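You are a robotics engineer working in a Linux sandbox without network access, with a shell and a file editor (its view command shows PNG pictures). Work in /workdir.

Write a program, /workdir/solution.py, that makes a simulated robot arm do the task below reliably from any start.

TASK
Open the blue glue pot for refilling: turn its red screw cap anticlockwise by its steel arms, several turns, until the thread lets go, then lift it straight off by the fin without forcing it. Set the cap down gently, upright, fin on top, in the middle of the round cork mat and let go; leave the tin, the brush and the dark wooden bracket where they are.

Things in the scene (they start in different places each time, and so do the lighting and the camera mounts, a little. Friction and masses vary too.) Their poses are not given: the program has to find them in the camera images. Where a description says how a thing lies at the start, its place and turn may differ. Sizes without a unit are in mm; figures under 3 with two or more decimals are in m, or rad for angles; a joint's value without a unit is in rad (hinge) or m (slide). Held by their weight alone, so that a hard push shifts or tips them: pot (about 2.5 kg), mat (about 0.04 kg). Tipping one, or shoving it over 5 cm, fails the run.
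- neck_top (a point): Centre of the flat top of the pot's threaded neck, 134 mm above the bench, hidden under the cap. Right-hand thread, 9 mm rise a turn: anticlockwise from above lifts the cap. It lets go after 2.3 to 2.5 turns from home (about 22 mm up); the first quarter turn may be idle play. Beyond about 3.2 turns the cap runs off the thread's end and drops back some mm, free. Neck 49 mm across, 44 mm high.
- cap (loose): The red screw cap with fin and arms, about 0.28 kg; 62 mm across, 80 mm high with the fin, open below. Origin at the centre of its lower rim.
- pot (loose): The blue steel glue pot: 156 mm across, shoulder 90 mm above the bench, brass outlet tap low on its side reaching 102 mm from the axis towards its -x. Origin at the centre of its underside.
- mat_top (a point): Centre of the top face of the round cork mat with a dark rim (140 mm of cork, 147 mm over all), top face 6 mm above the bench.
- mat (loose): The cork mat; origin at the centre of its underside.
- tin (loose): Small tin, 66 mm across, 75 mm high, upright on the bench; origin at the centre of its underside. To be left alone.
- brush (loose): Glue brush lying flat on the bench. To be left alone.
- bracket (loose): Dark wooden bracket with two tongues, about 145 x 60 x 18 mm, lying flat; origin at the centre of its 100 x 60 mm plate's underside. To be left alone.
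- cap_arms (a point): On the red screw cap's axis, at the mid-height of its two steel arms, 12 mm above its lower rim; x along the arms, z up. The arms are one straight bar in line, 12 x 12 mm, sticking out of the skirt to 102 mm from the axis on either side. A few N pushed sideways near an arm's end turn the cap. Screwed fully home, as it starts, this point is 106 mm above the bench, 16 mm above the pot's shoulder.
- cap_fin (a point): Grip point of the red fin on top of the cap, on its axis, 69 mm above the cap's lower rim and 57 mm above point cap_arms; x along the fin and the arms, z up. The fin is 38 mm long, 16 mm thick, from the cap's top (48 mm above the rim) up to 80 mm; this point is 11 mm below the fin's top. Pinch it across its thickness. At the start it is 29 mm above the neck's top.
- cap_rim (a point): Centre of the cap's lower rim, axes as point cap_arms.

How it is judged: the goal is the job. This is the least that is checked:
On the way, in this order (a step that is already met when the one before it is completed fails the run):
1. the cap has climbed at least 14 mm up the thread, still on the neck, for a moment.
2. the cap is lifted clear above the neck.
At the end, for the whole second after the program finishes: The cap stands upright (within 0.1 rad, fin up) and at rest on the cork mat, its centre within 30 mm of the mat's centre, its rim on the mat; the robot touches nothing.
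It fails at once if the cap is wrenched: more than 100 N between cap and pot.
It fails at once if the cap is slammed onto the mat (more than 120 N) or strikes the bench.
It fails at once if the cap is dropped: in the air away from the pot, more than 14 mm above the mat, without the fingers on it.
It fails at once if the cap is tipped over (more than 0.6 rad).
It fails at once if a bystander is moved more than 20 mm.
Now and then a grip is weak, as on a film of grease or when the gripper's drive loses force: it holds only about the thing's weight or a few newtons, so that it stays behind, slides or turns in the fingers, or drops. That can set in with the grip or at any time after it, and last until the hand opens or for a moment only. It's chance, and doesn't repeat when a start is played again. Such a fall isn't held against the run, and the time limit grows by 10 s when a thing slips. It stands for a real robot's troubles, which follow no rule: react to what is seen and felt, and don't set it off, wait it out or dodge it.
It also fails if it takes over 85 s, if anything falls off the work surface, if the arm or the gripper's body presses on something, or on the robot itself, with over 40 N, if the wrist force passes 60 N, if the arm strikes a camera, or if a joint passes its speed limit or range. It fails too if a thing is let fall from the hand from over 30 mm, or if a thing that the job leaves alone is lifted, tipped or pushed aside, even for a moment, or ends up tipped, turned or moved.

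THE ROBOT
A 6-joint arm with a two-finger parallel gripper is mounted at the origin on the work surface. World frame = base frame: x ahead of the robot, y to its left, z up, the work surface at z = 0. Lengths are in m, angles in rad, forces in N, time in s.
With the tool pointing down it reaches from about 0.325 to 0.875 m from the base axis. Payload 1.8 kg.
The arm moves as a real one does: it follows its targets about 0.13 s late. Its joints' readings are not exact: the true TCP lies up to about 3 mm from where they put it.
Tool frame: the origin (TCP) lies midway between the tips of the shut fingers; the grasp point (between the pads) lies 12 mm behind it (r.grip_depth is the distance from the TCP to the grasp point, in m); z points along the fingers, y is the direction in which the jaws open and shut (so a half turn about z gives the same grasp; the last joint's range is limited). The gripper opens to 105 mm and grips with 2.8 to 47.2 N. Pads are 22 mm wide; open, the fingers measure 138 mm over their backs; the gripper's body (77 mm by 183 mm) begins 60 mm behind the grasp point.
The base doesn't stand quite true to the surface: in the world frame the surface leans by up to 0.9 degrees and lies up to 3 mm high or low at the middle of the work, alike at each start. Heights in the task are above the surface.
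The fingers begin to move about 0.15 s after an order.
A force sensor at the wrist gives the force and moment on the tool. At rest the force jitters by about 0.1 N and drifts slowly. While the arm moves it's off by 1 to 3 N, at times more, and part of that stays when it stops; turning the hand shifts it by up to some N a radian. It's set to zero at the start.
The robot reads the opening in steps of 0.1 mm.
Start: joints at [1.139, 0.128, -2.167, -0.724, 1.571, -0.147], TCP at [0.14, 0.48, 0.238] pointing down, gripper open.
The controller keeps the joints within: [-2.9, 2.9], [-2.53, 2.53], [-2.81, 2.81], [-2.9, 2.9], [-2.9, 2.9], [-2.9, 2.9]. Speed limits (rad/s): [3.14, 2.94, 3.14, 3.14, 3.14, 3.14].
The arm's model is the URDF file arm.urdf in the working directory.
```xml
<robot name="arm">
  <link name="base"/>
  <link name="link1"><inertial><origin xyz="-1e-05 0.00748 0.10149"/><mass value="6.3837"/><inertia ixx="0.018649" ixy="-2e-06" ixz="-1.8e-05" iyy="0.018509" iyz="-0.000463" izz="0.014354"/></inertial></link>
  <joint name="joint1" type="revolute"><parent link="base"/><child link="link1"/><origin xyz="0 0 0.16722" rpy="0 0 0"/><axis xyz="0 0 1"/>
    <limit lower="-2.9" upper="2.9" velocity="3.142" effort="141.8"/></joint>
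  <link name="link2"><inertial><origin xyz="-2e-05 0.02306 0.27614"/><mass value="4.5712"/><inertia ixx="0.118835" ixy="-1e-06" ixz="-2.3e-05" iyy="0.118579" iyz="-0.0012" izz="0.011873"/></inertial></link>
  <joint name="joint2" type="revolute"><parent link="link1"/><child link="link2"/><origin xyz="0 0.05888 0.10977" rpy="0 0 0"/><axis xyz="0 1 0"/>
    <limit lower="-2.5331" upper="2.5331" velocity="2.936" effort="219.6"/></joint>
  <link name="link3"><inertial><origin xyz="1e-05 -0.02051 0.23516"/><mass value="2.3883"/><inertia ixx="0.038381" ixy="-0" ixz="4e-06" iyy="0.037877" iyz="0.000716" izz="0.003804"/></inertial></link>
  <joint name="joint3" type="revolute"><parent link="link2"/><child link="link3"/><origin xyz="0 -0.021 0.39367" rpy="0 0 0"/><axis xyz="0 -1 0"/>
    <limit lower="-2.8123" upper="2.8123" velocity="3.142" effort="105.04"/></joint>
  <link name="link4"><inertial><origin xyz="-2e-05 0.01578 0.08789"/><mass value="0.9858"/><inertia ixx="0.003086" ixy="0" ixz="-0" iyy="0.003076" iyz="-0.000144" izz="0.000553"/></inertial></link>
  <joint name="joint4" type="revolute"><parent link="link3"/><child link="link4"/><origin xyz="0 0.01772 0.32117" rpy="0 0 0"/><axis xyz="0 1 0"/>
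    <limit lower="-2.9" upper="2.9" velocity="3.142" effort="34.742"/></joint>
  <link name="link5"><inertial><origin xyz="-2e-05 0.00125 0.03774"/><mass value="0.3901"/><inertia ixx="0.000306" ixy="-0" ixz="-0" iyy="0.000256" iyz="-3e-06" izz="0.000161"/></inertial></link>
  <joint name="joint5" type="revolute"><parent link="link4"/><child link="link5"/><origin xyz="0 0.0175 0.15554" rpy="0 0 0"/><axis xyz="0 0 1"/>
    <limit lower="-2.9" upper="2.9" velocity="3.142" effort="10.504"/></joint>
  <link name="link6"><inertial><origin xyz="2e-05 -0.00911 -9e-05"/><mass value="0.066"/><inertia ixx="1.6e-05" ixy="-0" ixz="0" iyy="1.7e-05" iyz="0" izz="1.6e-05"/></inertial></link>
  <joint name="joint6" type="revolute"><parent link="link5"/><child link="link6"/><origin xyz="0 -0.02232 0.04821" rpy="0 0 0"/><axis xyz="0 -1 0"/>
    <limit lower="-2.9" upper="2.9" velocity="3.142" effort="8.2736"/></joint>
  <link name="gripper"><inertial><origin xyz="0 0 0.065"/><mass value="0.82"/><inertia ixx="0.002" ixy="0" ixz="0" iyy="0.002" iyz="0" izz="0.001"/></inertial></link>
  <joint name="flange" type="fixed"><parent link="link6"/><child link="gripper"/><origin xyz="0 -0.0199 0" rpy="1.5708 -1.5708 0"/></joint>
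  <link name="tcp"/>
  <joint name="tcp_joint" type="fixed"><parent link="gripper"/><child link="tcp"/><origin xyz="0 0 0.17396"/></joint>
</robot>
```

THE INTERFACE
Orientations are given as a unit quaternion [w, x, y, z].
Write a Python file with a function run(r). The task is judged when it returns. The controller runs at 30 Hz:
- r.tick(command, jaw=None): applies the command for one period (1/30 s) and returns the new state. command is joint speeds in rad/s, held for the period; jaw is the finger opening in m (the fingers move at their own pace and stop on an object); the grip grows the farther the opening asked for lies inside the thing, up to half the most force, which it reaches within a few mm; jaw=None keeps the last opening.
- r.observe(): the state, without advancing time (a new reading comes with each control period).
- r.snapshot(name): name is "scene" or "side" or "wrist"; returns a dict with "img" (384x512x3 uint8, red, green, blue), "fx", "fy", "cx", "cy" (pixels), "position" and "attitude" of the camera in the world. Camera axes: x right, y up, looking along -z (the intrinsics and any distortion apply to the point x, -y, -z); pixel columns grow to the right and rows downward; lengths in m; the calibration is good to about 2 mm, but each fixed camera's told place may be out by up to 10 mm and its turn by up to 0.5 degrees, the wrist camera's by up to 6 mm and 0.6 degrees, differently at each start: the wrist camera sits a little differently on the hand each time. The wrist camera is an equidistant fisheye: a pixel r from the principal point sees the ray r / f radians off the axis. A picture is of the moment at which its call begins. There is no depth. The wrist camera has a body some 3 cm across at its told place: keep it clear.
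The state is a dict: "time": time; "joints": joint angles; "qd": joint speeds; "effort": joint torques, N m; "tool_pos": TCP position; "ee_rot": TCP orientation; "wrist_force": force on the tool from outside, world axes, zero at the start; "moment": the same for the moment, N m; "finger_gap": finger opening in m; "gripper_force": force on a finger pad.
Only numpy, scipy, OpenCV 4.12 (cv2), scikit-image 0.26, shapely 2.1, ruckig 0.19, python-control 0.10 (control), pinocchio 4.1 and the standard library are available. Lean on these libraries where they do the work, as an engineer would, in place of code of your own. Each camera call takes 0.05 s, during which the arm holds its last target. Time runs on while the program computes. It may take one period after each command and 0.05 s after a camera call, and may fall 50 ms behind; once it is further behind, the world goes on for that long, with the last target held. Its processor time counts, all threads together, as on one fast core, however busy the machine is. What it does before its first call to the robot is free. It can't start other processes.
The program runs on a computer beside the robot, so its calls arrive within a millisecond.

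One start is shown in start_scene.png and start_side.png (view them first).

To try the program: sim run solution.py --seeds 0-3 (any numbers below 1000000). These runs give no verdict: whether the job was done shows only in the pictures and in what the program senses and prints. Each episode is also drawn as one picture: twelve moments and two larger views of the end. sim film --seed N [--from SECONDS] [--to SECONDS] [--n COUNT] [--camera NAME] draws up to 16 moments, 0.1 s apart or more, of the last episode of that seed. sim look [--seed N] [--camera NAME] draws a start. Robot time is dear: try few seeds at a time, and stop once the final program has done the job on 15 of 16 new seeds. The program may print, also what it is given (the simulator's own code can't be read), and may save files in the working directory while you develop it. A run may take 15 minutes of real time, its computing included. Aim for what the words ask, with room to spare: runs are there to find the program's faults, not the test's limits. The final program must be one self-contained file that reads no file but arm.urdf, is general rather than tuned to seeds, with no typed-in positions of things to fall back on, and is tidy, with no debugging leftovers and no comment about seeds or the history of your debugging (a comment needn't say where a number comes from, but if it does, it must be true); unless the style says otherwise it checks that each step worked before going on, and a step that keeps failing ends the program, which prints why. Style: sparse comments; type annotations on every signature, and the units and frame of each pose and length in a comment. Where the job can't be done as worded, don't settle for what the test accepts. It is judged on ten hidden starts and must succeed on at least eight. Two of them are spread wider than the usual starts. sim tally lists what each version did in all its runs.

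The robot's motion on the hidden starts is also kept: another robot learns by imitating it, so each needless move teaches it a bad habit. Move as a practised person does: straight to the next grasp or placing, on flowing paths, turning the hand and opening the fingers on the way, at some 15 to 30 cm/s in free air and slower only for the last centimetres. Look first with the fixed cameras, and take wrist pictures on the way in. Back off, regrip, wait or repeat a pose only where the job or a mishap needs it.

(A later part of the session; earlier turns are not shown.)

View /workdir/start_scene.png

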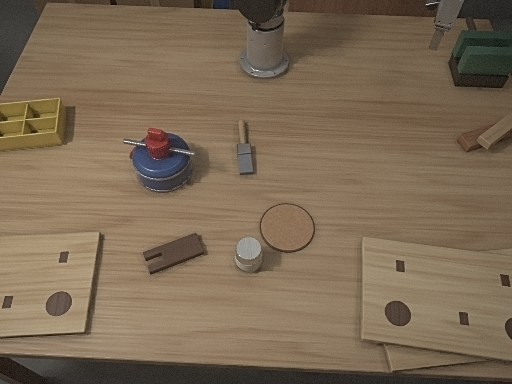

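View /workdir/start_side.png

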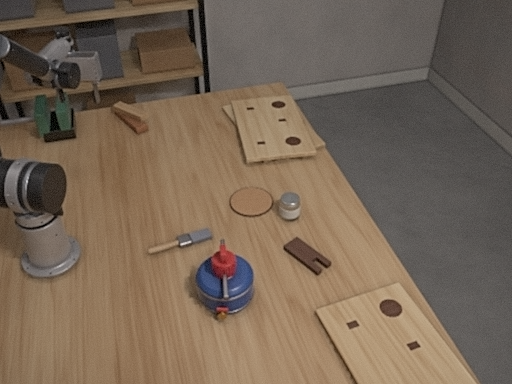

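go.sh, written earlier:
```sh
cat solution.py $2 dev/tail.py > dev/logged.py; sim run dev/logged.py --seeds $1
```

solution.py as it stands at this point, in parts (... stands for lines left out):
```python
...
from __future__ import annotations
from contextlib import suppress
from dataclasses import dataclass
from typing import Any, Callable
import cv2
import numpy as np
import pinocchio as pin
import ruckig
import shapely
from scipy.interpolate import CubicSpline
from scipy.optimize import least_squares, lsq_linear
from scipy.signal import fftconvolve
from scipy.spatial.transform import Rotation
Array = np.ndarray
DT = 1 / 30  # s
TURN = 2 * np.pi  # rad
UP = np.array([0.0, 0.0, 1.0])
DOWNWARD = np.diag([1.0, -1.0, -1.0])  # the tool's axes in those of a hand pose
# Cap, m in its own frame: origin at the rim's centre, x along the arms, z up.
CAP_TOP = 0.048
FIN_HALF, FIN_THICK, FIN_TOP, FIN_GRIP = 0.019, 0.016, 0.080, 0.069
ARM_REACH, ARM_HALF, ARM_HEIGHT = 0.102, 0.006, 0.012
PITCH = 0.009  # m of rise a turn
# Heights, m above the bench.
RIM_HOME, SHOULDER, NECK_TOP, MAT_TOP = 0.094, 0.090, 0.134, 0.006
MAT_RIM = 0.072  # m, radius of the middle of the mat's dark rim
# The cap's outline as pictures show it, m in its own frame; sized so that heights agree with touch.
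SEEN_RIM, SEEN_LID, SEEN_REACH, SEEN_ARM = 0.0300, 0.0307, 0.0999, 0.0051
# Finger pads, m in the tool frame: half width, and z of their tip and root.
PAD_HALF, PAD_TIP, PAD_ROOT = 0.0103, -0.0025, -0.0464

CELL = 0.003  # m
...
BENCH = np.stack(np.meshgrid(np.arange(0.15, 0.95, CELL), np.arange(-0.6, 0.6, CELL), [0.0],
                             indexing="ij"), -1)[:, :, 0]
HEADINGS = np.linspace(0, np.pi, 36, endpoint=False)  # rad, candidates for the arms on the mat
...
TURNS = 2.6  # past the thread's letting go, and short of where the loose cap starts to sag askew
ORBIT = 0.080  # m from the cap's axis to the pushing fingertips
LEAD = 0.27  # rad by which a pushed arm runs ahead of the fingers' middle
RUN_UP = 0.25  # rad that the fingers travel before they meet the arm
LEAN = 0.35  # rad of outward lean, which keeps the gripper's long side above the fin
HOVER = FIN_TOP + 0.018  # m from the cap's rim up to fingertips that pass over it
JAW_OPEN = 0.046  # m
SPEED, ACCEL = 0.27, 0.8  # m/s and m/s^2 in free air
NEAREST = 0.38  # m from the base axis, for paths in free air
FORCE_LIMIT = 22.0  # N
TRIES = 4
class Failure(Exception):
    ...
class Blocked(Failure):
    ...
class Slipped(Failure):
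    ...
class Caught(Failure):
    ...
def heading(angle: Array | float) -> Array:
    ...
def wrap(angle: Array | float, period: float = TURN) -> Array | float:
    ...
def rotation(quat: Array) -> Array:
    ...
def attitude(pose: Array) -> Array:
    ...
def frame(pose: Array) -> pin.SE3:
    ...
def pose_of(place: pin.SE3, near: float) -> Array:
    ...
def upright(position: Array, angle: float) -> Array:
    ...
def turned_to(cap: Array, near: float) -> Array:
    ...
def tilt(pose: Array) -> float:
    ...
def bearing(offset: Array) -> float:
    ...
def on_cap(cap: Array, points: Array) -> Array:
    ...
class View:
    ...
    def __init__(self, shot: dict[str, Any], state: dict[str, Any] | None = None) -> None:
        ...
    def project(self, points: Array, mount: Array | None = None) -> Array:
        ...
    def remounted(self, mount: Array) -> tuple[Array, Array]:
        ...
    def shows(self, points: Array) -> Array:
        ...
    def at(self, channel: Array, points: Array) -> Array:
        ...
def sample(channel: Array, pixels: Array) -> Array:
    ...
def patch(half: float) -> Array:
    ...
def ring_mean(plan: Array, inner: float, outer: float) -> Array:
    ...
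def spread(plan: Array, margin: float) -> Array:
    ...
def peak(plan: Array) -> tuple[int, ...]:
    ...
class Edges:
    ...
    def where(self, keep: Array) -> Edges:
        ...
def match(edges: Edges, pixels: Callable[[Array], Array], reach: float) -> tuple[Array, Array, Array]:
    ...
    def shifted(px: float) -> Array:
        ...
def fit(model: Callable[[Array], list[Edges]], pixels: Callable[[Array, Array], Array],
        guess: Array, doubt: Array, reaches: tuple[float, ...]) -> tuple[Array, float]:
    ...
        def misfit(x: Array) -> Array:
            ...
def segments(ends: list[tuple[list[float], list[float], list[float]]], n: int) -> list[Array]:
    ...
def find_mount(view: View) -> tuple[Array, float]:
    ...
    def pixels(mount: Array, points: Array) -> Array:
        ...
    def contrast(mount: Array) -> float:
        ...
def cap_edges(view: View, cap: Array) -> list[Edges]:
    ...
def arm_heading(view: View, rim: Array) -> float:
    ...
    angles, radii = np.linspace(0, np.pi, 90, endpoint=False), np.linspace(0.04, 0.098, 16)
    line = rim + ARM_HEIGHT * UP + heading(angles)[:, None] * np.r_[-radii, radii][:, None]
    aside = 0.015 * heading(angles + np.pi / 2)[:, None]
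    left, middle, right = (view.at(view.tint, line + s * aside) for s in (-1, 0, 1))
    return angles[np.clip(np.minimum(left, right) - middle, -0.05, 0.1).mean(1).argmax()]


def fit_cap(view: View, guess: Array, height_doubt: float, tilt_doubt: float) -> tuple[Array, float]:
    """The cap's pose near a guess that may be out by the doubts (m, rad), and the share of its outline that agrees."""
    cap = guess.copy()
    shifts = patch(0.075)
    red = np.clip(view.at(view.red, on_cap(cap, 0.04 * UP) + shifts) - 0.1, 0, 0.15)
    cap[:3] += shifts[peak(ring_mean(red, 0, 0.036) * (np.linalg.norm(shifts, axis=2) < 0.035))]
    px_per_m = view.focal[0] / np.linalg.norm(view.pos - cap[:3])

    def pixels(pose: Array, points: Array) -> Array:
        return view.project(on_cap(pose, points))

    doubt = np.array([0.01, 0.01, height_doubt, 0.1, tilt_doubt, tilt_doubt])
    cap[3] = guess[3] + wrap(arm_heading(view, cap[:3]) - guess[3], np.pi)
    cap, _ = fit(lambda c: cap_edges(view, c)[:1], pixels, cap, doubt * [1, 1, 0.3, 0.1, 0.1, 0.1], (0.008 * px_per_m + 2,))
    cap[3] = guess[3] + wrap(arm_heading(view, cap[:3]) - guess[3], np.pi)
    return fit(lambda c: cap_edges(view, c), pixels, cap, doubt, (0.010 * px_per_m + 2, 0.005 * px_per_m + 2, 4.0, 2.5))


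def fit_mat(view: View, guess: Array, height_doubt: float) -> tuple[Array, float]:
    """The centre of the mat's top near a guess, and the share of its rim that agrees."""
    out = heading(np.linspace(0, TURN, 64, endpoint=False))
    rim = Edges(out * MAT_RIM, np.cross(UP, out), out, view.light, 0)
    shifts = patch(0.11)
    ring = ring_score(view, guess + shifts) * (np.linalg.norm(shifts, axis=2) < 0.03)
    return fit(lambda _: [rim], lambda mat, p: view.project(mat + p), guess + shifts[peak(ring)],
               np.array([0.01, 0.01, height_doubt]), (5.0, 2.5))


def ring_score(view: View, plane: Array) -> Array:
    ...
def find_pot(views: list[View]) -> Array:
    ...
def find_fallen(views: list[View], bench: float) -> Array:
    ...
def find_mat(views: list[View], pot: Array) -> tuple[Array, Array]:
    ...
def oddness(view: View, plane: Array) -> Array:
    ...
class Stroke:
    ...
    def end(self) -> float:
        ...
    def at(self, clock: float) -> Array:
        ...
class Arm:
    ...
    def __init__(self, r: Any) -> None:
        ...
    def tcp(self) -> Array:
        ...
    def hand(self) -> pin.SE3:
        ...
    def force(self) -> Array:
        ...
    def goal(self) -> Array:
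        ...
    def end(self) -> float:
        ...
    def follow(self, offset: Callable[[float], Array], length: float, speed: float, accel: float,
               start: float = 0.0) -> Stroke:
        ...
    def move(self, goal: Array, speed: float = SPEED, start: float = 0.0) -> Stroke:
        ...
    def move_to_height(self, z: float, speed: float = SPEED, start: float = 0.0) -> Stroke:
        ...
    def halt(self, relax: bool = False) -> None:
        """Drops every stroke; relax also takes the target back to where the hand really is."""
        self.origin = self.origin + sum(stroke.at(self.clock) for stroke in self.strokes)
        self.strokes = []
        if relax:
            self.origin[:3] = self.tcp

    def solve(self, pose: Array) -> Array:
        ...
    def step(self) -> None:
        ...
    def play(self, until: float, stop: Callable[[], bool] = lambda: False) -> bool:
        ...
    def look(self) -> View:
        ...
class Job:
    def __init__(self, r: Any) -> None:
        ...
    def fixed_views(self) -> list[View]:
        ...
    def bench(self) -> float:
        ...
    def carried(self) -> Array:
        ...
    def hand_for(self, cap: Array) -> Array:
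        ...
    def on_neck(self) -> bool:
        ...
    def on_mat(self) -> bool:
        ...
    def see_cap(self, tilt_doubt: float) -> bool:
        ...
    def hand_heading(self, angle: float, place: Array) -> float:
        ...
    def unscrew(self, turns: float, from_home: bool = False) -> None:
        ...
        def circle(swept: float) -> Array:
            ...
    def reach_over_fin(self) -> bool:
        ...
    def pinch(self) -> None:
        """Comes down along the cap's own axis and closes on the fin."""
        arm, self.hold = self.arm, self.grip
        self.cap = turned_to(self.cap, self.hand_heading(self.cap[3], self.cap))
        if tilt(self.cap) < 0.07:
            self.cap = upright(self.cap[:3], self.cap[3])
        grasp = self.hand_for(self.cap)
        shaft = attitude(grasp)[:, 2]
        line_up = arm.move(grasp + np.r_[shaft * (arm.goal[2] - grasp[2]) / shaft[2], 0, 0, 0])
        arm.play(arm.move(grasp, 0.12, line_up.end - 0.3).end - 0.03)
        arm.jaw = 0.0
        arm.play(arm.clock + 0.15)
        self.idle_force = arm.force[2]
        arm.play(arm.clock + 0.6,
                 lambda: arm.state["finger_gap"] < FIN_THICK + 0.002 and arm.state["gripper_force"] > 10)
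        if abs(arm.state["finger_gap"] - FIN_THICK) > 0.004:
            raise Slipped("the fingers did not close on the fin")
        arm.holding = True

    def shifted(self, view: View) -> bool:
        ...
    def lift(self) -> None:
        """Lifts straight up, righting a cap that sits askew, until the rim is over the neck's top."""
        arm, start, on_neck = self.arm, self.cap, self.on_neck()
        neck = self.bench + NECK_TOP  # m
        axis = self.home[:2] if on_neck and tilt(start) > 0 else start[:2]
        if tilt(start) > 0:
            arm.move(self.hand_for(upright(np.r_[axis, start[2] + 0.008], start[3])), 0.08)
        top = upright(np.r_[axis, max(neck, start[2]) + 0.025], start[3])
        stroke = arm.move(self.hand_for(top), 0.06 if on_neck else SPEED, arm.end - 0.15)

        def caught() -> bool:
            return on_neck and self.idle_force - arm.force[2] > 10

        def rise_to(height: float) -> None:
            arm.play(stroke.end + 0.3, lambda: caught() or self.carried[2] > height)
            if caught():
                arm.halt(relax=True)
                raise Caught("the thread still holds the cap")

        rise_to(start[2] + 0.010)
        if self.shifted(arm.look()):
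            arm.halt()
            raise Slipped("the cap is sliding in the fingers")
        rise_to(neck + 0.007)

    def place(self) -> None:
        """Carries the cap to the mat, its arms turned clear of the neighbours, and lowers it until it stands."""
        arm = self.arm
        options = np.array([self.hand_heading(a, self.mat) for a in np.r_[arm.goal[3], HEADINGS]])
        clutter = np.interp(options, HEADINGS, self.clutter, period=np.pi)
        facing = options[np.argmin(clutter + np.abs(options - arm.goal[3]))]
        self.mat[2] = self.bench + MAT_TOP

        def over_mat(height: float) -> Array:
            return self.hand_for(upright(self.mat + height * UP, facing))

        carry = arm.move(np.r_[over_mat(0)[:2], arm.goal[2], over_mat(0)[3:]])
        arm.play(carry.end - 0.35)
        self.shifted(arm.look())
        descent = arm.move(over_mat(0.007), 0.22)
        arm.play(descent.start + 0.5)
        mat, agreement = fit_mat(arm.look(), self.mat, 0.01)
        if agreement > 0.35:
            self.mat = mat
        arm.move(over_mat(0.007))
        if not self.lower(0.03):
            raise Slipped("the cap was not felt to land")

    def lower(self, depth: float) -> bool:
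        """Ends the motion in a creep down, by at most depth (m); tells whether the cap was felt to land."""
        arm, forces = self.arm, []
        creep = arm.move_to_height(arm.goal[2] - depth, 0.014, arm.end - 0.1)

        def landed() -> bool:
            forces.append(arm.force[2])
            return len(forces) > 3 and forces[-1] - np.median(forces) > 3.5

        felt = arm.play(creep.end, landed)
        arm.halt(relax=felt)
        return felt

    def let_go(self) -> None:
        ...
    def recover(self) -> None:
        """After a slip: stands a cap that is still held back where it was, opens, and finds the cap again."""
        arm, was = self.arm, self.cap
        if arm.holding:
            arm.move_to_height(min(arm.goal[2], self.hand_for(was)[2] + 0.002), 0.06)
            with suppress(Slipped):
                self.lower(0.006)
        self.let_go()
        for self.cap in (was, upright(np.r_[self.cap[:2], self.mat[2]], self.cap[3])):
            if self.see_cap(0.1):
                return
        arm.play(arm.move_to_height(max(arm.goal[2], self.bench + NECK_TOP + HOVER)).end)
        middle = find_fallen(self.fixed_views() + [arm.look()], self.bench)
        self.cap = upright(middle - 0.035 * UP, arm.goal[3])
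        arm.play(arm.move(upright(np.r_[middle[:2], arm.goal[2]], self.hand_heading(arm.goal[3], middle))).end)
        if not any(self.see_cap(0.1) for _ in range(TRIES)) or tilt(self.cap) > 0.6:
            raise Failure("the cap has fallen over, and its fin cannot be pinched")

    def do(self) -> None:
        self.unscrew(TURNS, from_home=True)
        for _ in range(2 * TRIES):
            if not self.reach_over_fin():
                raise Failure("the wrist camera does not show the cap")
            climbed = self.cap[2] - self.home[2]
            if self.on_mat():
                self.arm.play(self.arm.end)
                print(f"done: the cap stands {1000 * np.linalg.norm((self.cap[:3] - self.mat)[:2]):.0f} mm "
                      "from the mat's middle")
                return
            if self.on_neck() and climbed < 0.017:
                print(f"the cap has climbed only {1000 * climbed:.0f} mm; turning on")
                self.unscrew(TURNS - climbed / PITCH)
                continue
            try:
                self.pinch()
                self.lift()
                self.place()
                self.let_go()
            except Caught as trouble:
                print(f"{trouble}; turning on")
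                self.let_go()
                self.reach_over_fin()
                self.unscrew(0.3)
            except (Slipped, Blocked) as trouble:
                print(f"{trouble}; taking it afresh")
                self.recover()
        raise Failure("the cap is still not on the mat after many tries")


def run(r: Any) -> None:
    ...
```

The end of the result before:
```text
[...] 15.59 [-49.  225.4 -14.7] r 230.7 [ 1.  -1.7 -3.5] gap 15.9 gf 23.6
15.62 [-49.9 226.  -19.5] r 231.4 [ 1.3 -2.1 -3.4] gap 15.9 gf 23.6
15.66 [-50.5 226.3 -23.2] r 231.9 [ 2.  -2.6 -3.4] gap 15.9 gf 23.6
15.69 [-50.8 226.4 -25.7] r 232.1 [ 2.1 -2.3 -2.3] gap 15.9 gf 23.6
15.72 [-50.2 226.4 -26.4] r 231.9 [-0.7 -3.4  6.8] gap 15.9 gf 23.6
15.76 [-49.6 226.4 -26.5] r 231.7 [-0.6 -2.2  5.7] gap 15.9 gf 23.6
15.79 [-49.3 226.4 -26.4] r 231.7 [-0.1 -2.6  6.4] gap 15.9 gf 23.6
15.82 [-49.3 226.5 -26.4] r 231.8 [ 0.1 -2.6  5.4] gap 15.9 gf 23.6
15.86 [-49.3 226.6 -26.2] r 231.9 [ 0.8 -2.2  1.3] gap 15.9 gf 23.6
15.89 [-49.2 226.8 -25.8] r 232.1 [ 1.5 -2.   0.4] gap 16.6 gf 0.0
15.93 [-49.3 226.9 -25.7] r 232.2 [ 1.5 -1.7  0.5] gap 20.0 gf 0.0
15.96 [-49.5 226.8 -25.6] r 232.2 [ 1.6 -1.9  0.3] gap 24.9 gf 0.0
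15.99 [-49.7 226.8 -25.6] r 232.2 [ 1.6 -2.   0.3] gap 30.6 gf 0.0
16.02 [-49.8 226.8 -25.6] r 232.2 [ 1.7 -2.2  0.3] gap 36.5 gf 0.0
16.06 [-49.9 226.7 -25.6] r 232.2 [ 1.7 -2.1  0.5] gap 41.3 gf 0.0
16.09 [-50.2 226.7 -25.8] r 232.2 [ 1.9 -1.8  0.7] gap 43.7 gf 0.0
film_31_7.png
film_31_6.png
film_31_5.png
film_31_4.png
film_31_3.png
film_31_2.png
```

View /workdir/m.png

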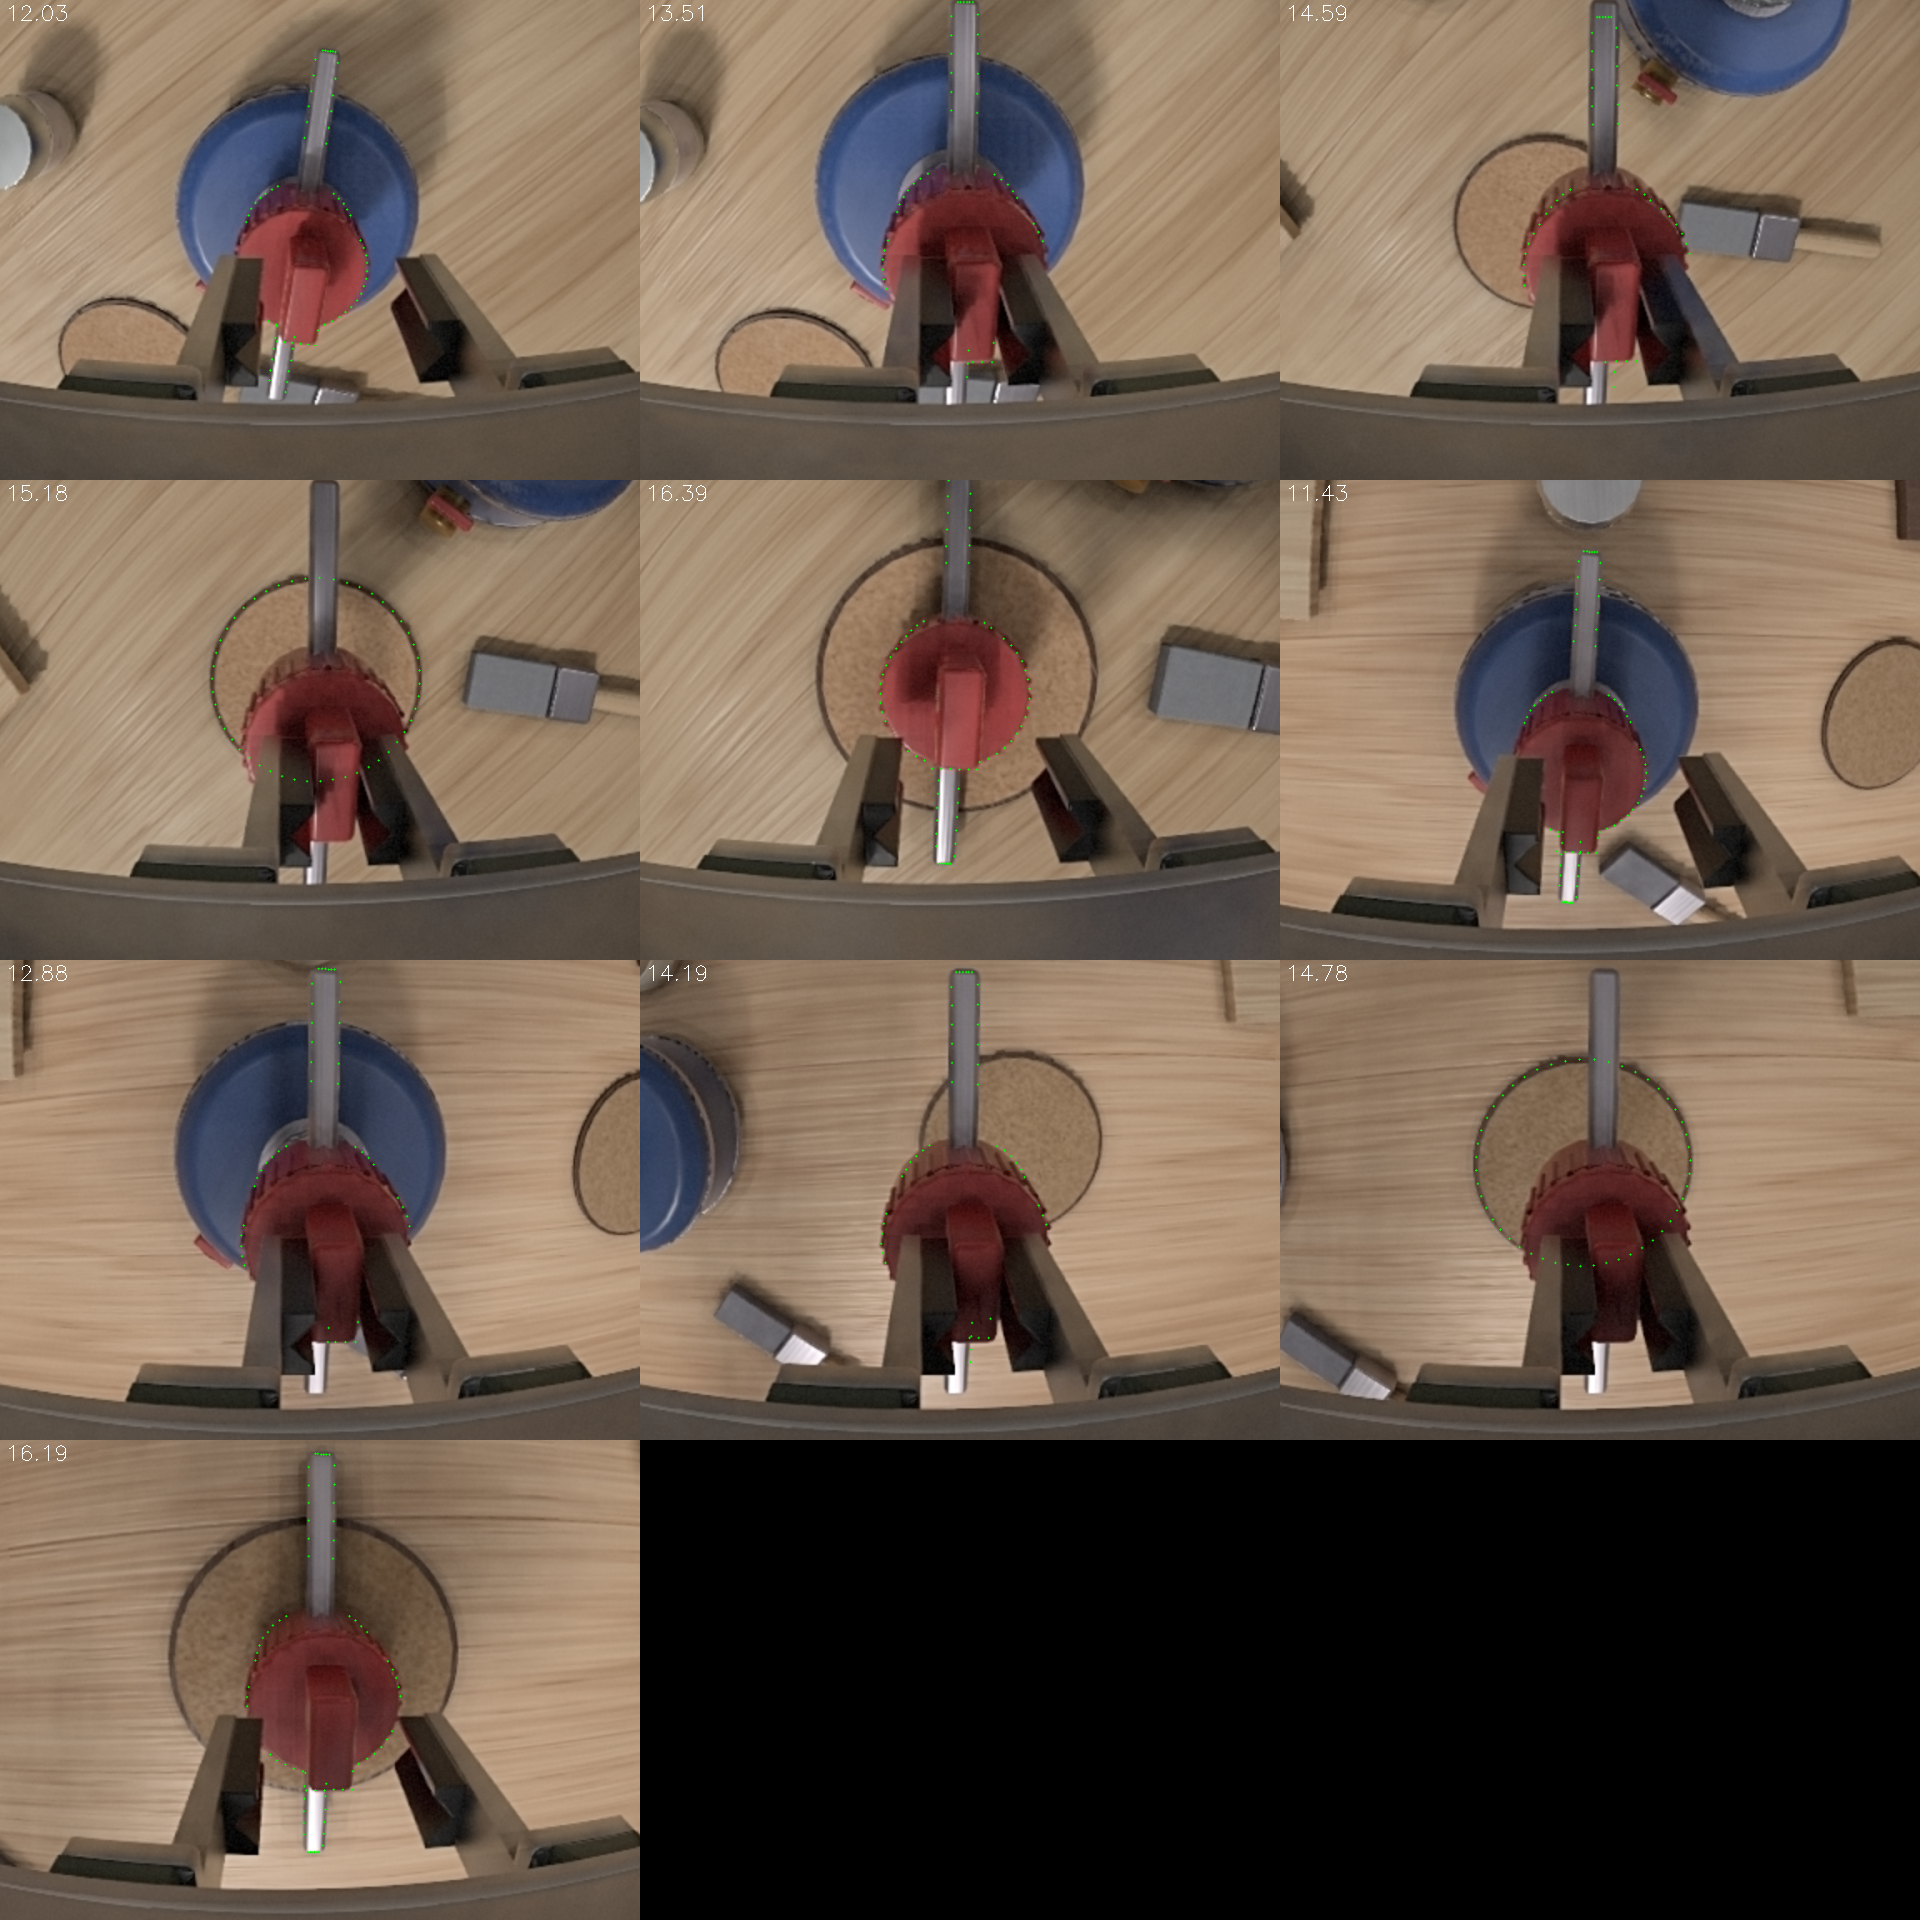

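```bash
cd /workdir; python3 - <<'E'
s=open('solution.py').read()
def rep(a,b):
    global s
    assert a in s,a
    s=s.replace(a,b)
rep("MAT_RIM = 0.072  # m, radius of the middle of the mat's dark rim","MAT_RIM = 0.0713  # m, radius of the mat's dark rim as pictures show it")
rep('''        if relax:
            self.origin[:3] = self.tcp''','''        if relax:
            self.origin[:3] = self.tcp''')
a=s.index("        arm.play(arm.clock + 0.6,");b=s.index("    def place(")
s=s[:a]+'''        firm = arm.play(arm.clock + 0.5, lambda: arm.state["finger_gap"] < FIN_THICK + 0.002 and arm.firm)
        if not firm or arm.state["finger_gap"] < FIN_THICK - 0.004:
            raise Slipped("the fingers have no firm hold on the fin")
        self.hold = pin.SE3(np.eye(3), (arm.tcp - self.cap[:3]) @ shaft * UP)
        arm.holding = True

    def shifted(self) -> bool:
        """Whether a wrist picture clearly shows the cap slid or turned in the fingers; if so the hold is updated."""
        view, believed = self.arm.look(), self.carried
        cap, agreement = fit_cap(view, believed, 0.01, 0.05)
        if agreement < 0.6 or (believed[2] - cap[2] < 0.006 and abs(cap[4] - believed[4]) < 0.12):
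            return False
        if agreement < 0.15 + settle_cap(view, believed, np.r_[[0.0005] * 3, [0.005] * 3], (4.0, 2.5))[1]:
            return False
        self.hold = frame(cap).inverse() * self.arm.hand
        return True

    def lift(self) -> None:
        """Lifts straight up, righting a cap that sits askew, until the rim is over the neck's top."""
        arm, start, on_neck = self.arm, self.cap, self.on_neck()
        neck, grasp = self.bench + NECK_TOP, arm.goal  # m; hand pose
        axis = self.home[:2] if on_neck and tilt(start) > 0 else start[:2]
        if tilt(start) > 0:
            arm.move(self.hand_for(upright(np.r_[axis, start[2] + 0.008], start[3])), 0.08)
        top = upright(np.r_[axis, max(neck, start[2]) + 0.025], start[3])
        stroke = arm.move(self.hand_for(top), 0.06 if on_neck else SPEED, arm.end - 0.15)

        def caught() -> bool:
            return on_neck and self.idle_force - arm.force[2] > 10

        def rises_to(height: float) -> bool:
            arm.play(stroke.end + 0.3, lambda: caught() or not arm.firm or self.carried[2] > height)
            if caught():
                arm.halt(relax=True)
                raise Caught("the thread still holds the cap")
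            return arm.firm

        if not (rises_to(start[2] + 0.010) and not self.shifted() and rises_to(neck + 0.007)):
            arm.halt()
            arm.move_to_height(min(arm.goal[2], self.hand_for(start)[2] + 0.004), 0.06)
            self.lower(max(arm.goal[2] - grasp[2], 0.0))
            raise Slipped("the grip gave way in the lift")

'''+s[b:]
rep("neck, grasp = self.bench + NECK_TOP, arm.goal  # m; hand pose","neck = self.bench + NECK_TOP  # m")
rep("self.lower(max(arm.goal[2] - grasp[2], 0.0))","self.lower(0.006)")
rep("self.shifted(arm.look())","self.shifted()")
rep('''        if not self.lower(0.03):
            raise Slipped("the cap was not felt to land")''','''        if not self.lower(0.03) or self.carried[2] > self.mat[2] + 0.025:
            raise Failure("the cap was not felt to land on the mat")''')
rep('''        creep = arm.move_to_height(arm.goal[2] - depth, 0.014, arm.end - 0.1)

        def landed() -> bool:
            forces.append(arm.force[2])
            return len(forces) > 3 and forces[-1] - np.median(forces) > 3.5

        felt = arm.play(creep.end, landed)
        arm.halt(relax=felt)
        return felt
''','''        near = arm.goal[2] + 0.004  # m; above it the hand moves fast and the force reading is rough
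        creep = arm.move_to_height(arm.goal[2] - depth, 0.014, arm.end - 0.15)

        def landed() -> bool:
            forces.append(arm.force[2])
            return forces[-1] - np.median(forces) > (3.5 if arm.tcp[2] < near else 8.0)

        with suppress(Blocked):
            if not arm.play(creep.end, landed):
                return False
        arm.halt(relax=True)
        arm.origin[2] += 0.002  # m, eases the push that the lagging joints still give
        return True
''')
rep('''    @property
    def goal(''','''    @property
    def firm(self) -> bool:
        return self.state["gripper_force"] > 10

    @property
    def goal(''')
rep('''        """After a slip: stands a cap that is still held back where it was, opens, and finds the cap again."""
        arm, was = self.arm, self.cap
        if arm.holding:
            arm.move_to_height(min(arm.goal[2], self.hand_for(was)[2] + 0.002), 0.06)
            with suppress(Slipped):
                self.lower(0.006)
        self.let_go()
''','''        """After a slip: opens the fingers and finds the cap again."""
        arm, was = self.arm, self.cap
        self.let_go()
''')
rep('''            except (Slipped, Blocked) as trouble:
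''','''            except (Slipped, Blocked) as trouble:
                if isinstance(trouble, Blocked) and self.arm.holding:
                    raise
''')
a=s.index("    def pixels(pose: Array, points: Array)");b=s.index("def fit_mat")
s=s[:a].rstrip()+'''
    doubt = np.array([0.01, 0.01, height_doubt, 0.1, tilt_doubt, tilt_doubt])
    cap[3] += wrap(arm_heading(view, cap[:3]) - cap[3], np.pi)
    cap, _ = settle_cap(view, cap, doubt * [1, 1, 0.3, 0.1, 0.1, 0.1], (0.008 * px_per_m + 2,), arms=False)
    cap[3] = guess[3] + wrap(arm_heading(view, cap[:3]) - guess[3], np.pi)
    return settle_cap(view, cap, doubt, (0.010 * px_per_m + 2, 0.005 * px_per_m + 2, 4.0, 2.5))


'''+s[b:]
rep("def fit_cap(",'''def settle_cap(view: View, guess: Array, doubt: Array, reaches: tuple[float, ...],
               arms: bool = True) -> tuple[Array, float]:
    """The cap's pose from the edges within reach (px) of its outline, and the share of that which agrees."""
    return fit(lambda cap: cap_edges(view, cap)[:1 + arms], lambda cap, p: view.project(on_cap(cap, p)),
               guess, doubt, reaches)


def fit_cap(''')
open('solution.py','w').write(s)
E
echo "TURNS = 2.85" > dev/f_tilt.py; echo "TURNS = 2.15" > dev/f_short.py
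cat > dev/f_drop.py <<'E'
_step=Arm.step;_D=dict(n=0,done=False)
def _s(self):
    if self.holding and not _D['done']:
        _D['n']+=1
        if _D['n']>DROP_AT:
            _D['k']=_D.get('k',0)+1
            self.jaw=0.024 if _D['k']<7 else 0.0
            if _D['k']>=7:_D['done']=True;print('INJECTED drop')
    _step(self)
Arm.step=_s
E
(cat dev/f_drop.py; echo DROP_AT=45) > dev/f_drop45.py; (cat dev/f_drop.py; echo DROP_AT=9) > dev/f_drop9.py; (cat dev/f_drop.py; echo DROP_AT=24) > dev/f_drop24.py
sh dev/go.sh 5,0 dev/f_tilt.py | grep -v drawn; sh dev/go.sh 8 dev/f_short.py | grep -v drawn;  sh dev/go.sh 9,10 dev/f_drop45.py
```

```text
seed 5: ran (15.47 s)
  peaks (forces smoothed over 0.04 s; joint_speed as a share of its limit): {'wrist_N': 28.31, 'joint_speed': 0.58}
  printed:
    2.75 fit_cap guess [587.5 -98.9  94. ] [98.6 -0.  -0. ] ->d [-0.5  1.1 -6.6] [ 0.4 -0.   0. ] 0.83
    3.17 fit_cap guess [587.  -97.7  87.4] [99. -0.  0.] ->d [-0.3  0.2  1.4] [0.5 0.  0. ] 0.84
    11.48 end unscrew maxF 5.4 tcp [658.9 -62.4 114.1] gap 0.5 gf 0.2
    12.72 fit_cap guess [586.8 -97.6 114.5] [1125.5    0.     0. ] ->d [ 0.8 -2.  -0.7] [  2.    8.6 -11.9] 0.86
    12.72 end reach_over_fin maxF 4.4 tcp [598.4 -86.7 214.9] gap 46.0 gf 0.0
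    13.93 end pinch maxF 3.9 tcp [585.8 -84.6 172.4] gap 15.9 gf 23.4
    14.17 end lift maxF 32.3 tcp [586.2 -85.  171.6] gap 15.9 gf 23.6
    gave up: the hand met 32 N
    data/r_226354816.pkl
seed 0: ran (14.8 s, 0.1 s of it while the program computed)
  peaks (forces smoothed over 0.04 s; joint_speed as a share of its limit): {'wrist_N': 21.4, 'joint_speed': 0.49}
  printed:
    1.92 fit_cap guess [576.2 195.4  94. ] [176.7  -0.   -0. ] ->d [ 6.   0.8 -9.3] [1.6 0.  0. ] 0.79
    2.33 fit_cap guess [582.3 196.3  84.7] [178.3   0.    0. ] ->d [-0.2  0.8  2.3] [-0.1  0.   0. ] 0.79
    10.65 end unscrew maxF 6.0 tcp [563.6 272.4 113. ] gap 0.5 gf 0.2
    12.08 fit_cap guess [582.  197.  112.7] [1204.2    0.     0. ] ->d [-1.7 -0.2 -1.6] [-1.6 -8.  11.8] 0.86
    12.08 end reach_over_fin maxF 8.6 tcp [579.4 211.7 214. ] gap 46.0 gf 0.0
    13.3 end pinch maxF 8.7 tcp [595.3 196.8 168.9] gap 16.0 gf 23.5
    13.5 end lift maxF 23.2 tcp [596.2 196.9 168. ] gap 16.1 gf 24.0
    gave up: the hand met 23 N
    data/r_226355155.pkl
2 run
seed 8: ran (2.76 s, 0.07 s of it while the program computed)
  peaks (forces smoothed over 0.04 s; joint_speed as a share of its limit): {'wrist_N': 61.87, 'joint_speed': 0.36}
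  printed:
    1.86 fit_cap guess [497.9 219.8  94. ] [101.1  -0.   -0. ] ->d [-9.3 17.  -8.4] [-1.8  0.   0. ] 0.74
    2.27 fit_cap guess [488.6 236.9  85.6] [99.3  0.   0. ] ->d [-12.1 -24.9 -39.3] [-5.1 -0.   0. ] 0.56
    2.73 end unscrew maxF 102.8 tcp [521.5 298.2  81.4] gap 0.5 gf 46.9
    gave up: the hand met 103 N
    data/r_226365386.pkl
1 run
seed 9: ran (26.85 s, 0.15 s of it while the program computed)
  peaks (forces smoothed over 0.04 s; joint_speed as a share of its limit): {'wrist_N': 9.42, 'joint_speed': 0.49}
  printed:
    2.05 fit_cap guess [564.1 265.7  94. ] [272.5   0.    0. ] ->d [ 4.9 -2.8 -5.9] [ 0.5 -0.   0. ] 0.87
    2.47 fit_cap guess [569.  262.9  88.1] [273.  -0.   0.] ->d [ 0.2 -0.1 -0.5] [-0.2  0.  -0. ] 0.84
    10.15 end unscrew maxF 4.1 tcp [545.4 335.7 110.2] gap 0.5 gf 0.2
    11.62 fit_cap guess [569.2 262.9 111. ] [1208.8    0.     0. ] ->d [-1.3 -0.6 -0.1] [-3.9 -1.   0.5] 0.84
    11.62 end reach_over_fin maxF 4.8 tcp [565.3 276.1 211.8] gap 46.0 gf 0.0
    12.63 end pinch maxF 4.0 tcp [568.7 262.8 170.5] gap 15.9 gf 23.5
    13.47 end lift maxF 4.6 tcp [568.1 262.4 173. ] gap 16.0 gf 7.2
    the grip gave way in the lift; taking it afresh
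    13.7 end let_go maxF 4.6 tcp [568.4 262.5 169.8] gap 25.1 gf 0.0
    13.73 fit_cap guess [567.9 262.3 110.9] [-55.1   0.    0. ] ->d [ 0.1 -0.1 -0.1] [-0.8  0.8 -0.4] 0.7
    13.73 end recover maxF 4.6 tcp [568.4 262.5 169.7] gap 30.6 gf 0.0
    14.18 fit_cap guess [568.  262.1 110.8] [-55.9   0.8  -0.4] ->d [0.1 0.1 0.7] [ 0.2  0.2 -0.1] 0.78
    14.18 end reach_over_fin maxF 3.9 tcp [568.4 262.5 187. ] gap 46.0 gf 0.0
    15.13 end pinch maxF 4.3 tcp [569.  262.7 170. ] gap 15.9 gf 23.6
    15.67 fit_cap guess [565.  261.3 125.1] [-55.7   0.1  -0.4] ->d [-0.2 -0.1 -0.5] [-0.8  1.3 -0.8] 0.85
    15.78 end lift maxF 8.1 tcp [566.8 262.  193.5] gap 15.9 gf 23.6
    INJECTED drop
    16.35 end place maxF 5.2 tcp [562.  202.9 213.8] gap 4.7 gf 0.0
    the cap left the fingers; taking it afresh
    16.68 end let_go maxF 4.4 tcp [557.1 168.7 214.8] gap 27.3 gf 0.0
    16.72 fit_cap guess [568.1 262.3 111.5] [-55.7   0.    0. ] ->d [-79.8 -64.3  -2. ] [36.7 -1.   9.1] 0.51
    16.8 fit_cap guess [562.1 202.9  -0.4] [-53.9   0.    0. ] ->d [  2.4 -25.   -1.2] [19.4 -0.8  1.2] 0.05
    18.55 fit_cap guess [453.   45.  -11.4] [-53.   0.   0.] ->d [ 2.7 -5.4 16.6] [ 38.9   7.8 -13.9] 0.89
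    18.55 end recover maxF 4.9 tcp [455.3  47.5 228.5] gap 46.0 gf 0.0
    19.73 fit_cap guess [455.7  39.6   5.2] [-14.1   7.8 -13.9] ->d [ 1.5 -1.5 -0.3] [ 0.2 -0.4 -1.7] 0.85
    19.73 end reach_over_fin maxF 5.3 tcp [455.2  41.2 104.1] gap 46.0 gf 0.0
    21.02 end pinch maxF 4.2 tcp [468.5  52.3  59.9] gap 16.0 gf 23.4
    21.92 fit_cap guess [456.6  37.1  18. ] [-13.9   0.2  -0.3] ->d [-0.7 -1.6 -0.4] [ 0.1  1.6 -2.6] 0.73
    22.47 end lift maxF 6.7 tcp [455.3  37.8 195.1] gap 16.0 gf 23.4
    23.2 fit_cap guess [495.7 -60.  154.3] [-13.8  -0.3  -0. ] ->d [-0.6 -2.5 -1.7] [ 0.8  0.3 -3.6] 0.53
    23.78 fit_mat guess [ 516.4 -114.    -0.4] [] ->d [-2.2 -4.8  1.6] [] 0.67
    24.77 end place maxF 6.2 tcp [ 515.7 -119.5   60.9] gap 15.9 gf 23.4
    25.0 end let_go maxF 12.2 tcp [ 514.8 -119.2   59.8] gap 24.9 gf 0.0
    25.4 fit_cap guess [ 515.9 -119.6    3. ] [-13.9  -0.2  -0. ] ->d [-0.4 -0.3 -1. ] [-0.2  0.8 -0.9] 0.77
    25.4 end reach_over_fin maxF 3.5 tcp [ 514.  -118.9   79.9] gap 46.0 gf 0.0
    done: the cap stands 2 mm from the mat's middle
    data/r_226430592.pkl
seed 10: ran (19.42 s, 0.18 s of it while the program computed)
  peaks (forces smoothed over 0.04 s; joint_speed as a share of its limit): {'wrist_N': 7.71, 'joint_speed': 0.48}
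  printed:
    3.33 fit_cap guess [ 555.8 -236.2   94. ] [230.5  -0.   -0. ] ->d [-1.4 -8.4 -4.3] [ 0.8 -0.   0. ] 0.88
    3.74 fit_cap guess [ 554.4 -244.7   89.7] [231.3  -0.    0. ] ->d [ 0.  -1.1  0.5] [ 0.3  0.  -0. ] 0.87
    11.39 end unscrew maxF 3.4 tcp [ 585.4 -176.6  112.4] gap 0.5 gf 0.2
    12.79 fit_cap guess [ 554.4 -245.8  113.6] [1167.6    0.     0. ] ->d [-0.2  0.5 -1.3] [-0.9 -0.5  0.2] 0.88
    12.79 end reach_over_fin maxF 3.6 tcp [ 557.8 -232.   214.5] gap 46.0 gf 0.0
    13.78 end pinch maxF 3.6 tcp [ 555.  -245.7  171. ] gap 15.9 gf 23.5
    14.31 fit_cap guess [ 551.7 -243.9  126.7] [-93.3   0.2  -0.3] ->d [ 0.3 -0.4  0. ] [0.  0.1 0.2] 0.79
    14.46 end lift maxF 11.3 tcp [ 553.7 -245.1  197.8] gap 15.9 gf 23.6
    INJECTED drop
    15.82 end place maxF 5.5 tcp [508.1  23.4 217.5] gap 4.7 gf 0.0
    the cap left the fingers; taking it afresh
    16.16 end let_go maxF 3.5 tcp [501.4  58.2 216.8] gap 27.3 gf 0.0
    16.19 fit_cap guess [ 554.1 -245.3  112.3] [-93.3   0.    0. ] ->d [-75. -75.   0.] [19.3  0.   0. ] 0.0
    16.27 fit_cap guess [508.3  23.4   2.2] [-63.9   0.    0. ] ->d [50.8 -6.   0.1] [15.7 -0.2 -0.1] 0.08
    17.82 fit_cap guess [585.   15.   16.2] [-59.8   0.    0. ] ->d [-13.3 -14.8  -9.8] [44.7 18.1 -6.9] 0.42
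    17.9 fit_cap guess [585.   15.   16.2] [-59.8   0.    0. ] ->d [-10.6 -11.1  -8.1] [46.4 16.5  1.1] 0.41
    17.98 fit_cap guess [585.   15.   16.2] [-59.8   0.    0. ] ->d [-10.4  -9.7 -10.8] [48.  17.1 -1.4] 0.47
    18.07 fit_cap guess [585.   15.   16.2] [-59.8   0.    0. ] ->d [-13.2 -16.8  -8.4] [43.1 17.5 -8.3] 0.41
    18.07 end recover maxF 3.5 tcp [585.5  16.1 229.8] gap 46.0 gf 0.0
    gave up: the cap has fallen over, and its fin cannot be pinched
    data/r_226404947.pkl
seed 9 drawn, picture: /workdir/pics/film_36_9.png
seed 10 drawn, picture: /workdir/pics/film_36_10.png
2 run
```

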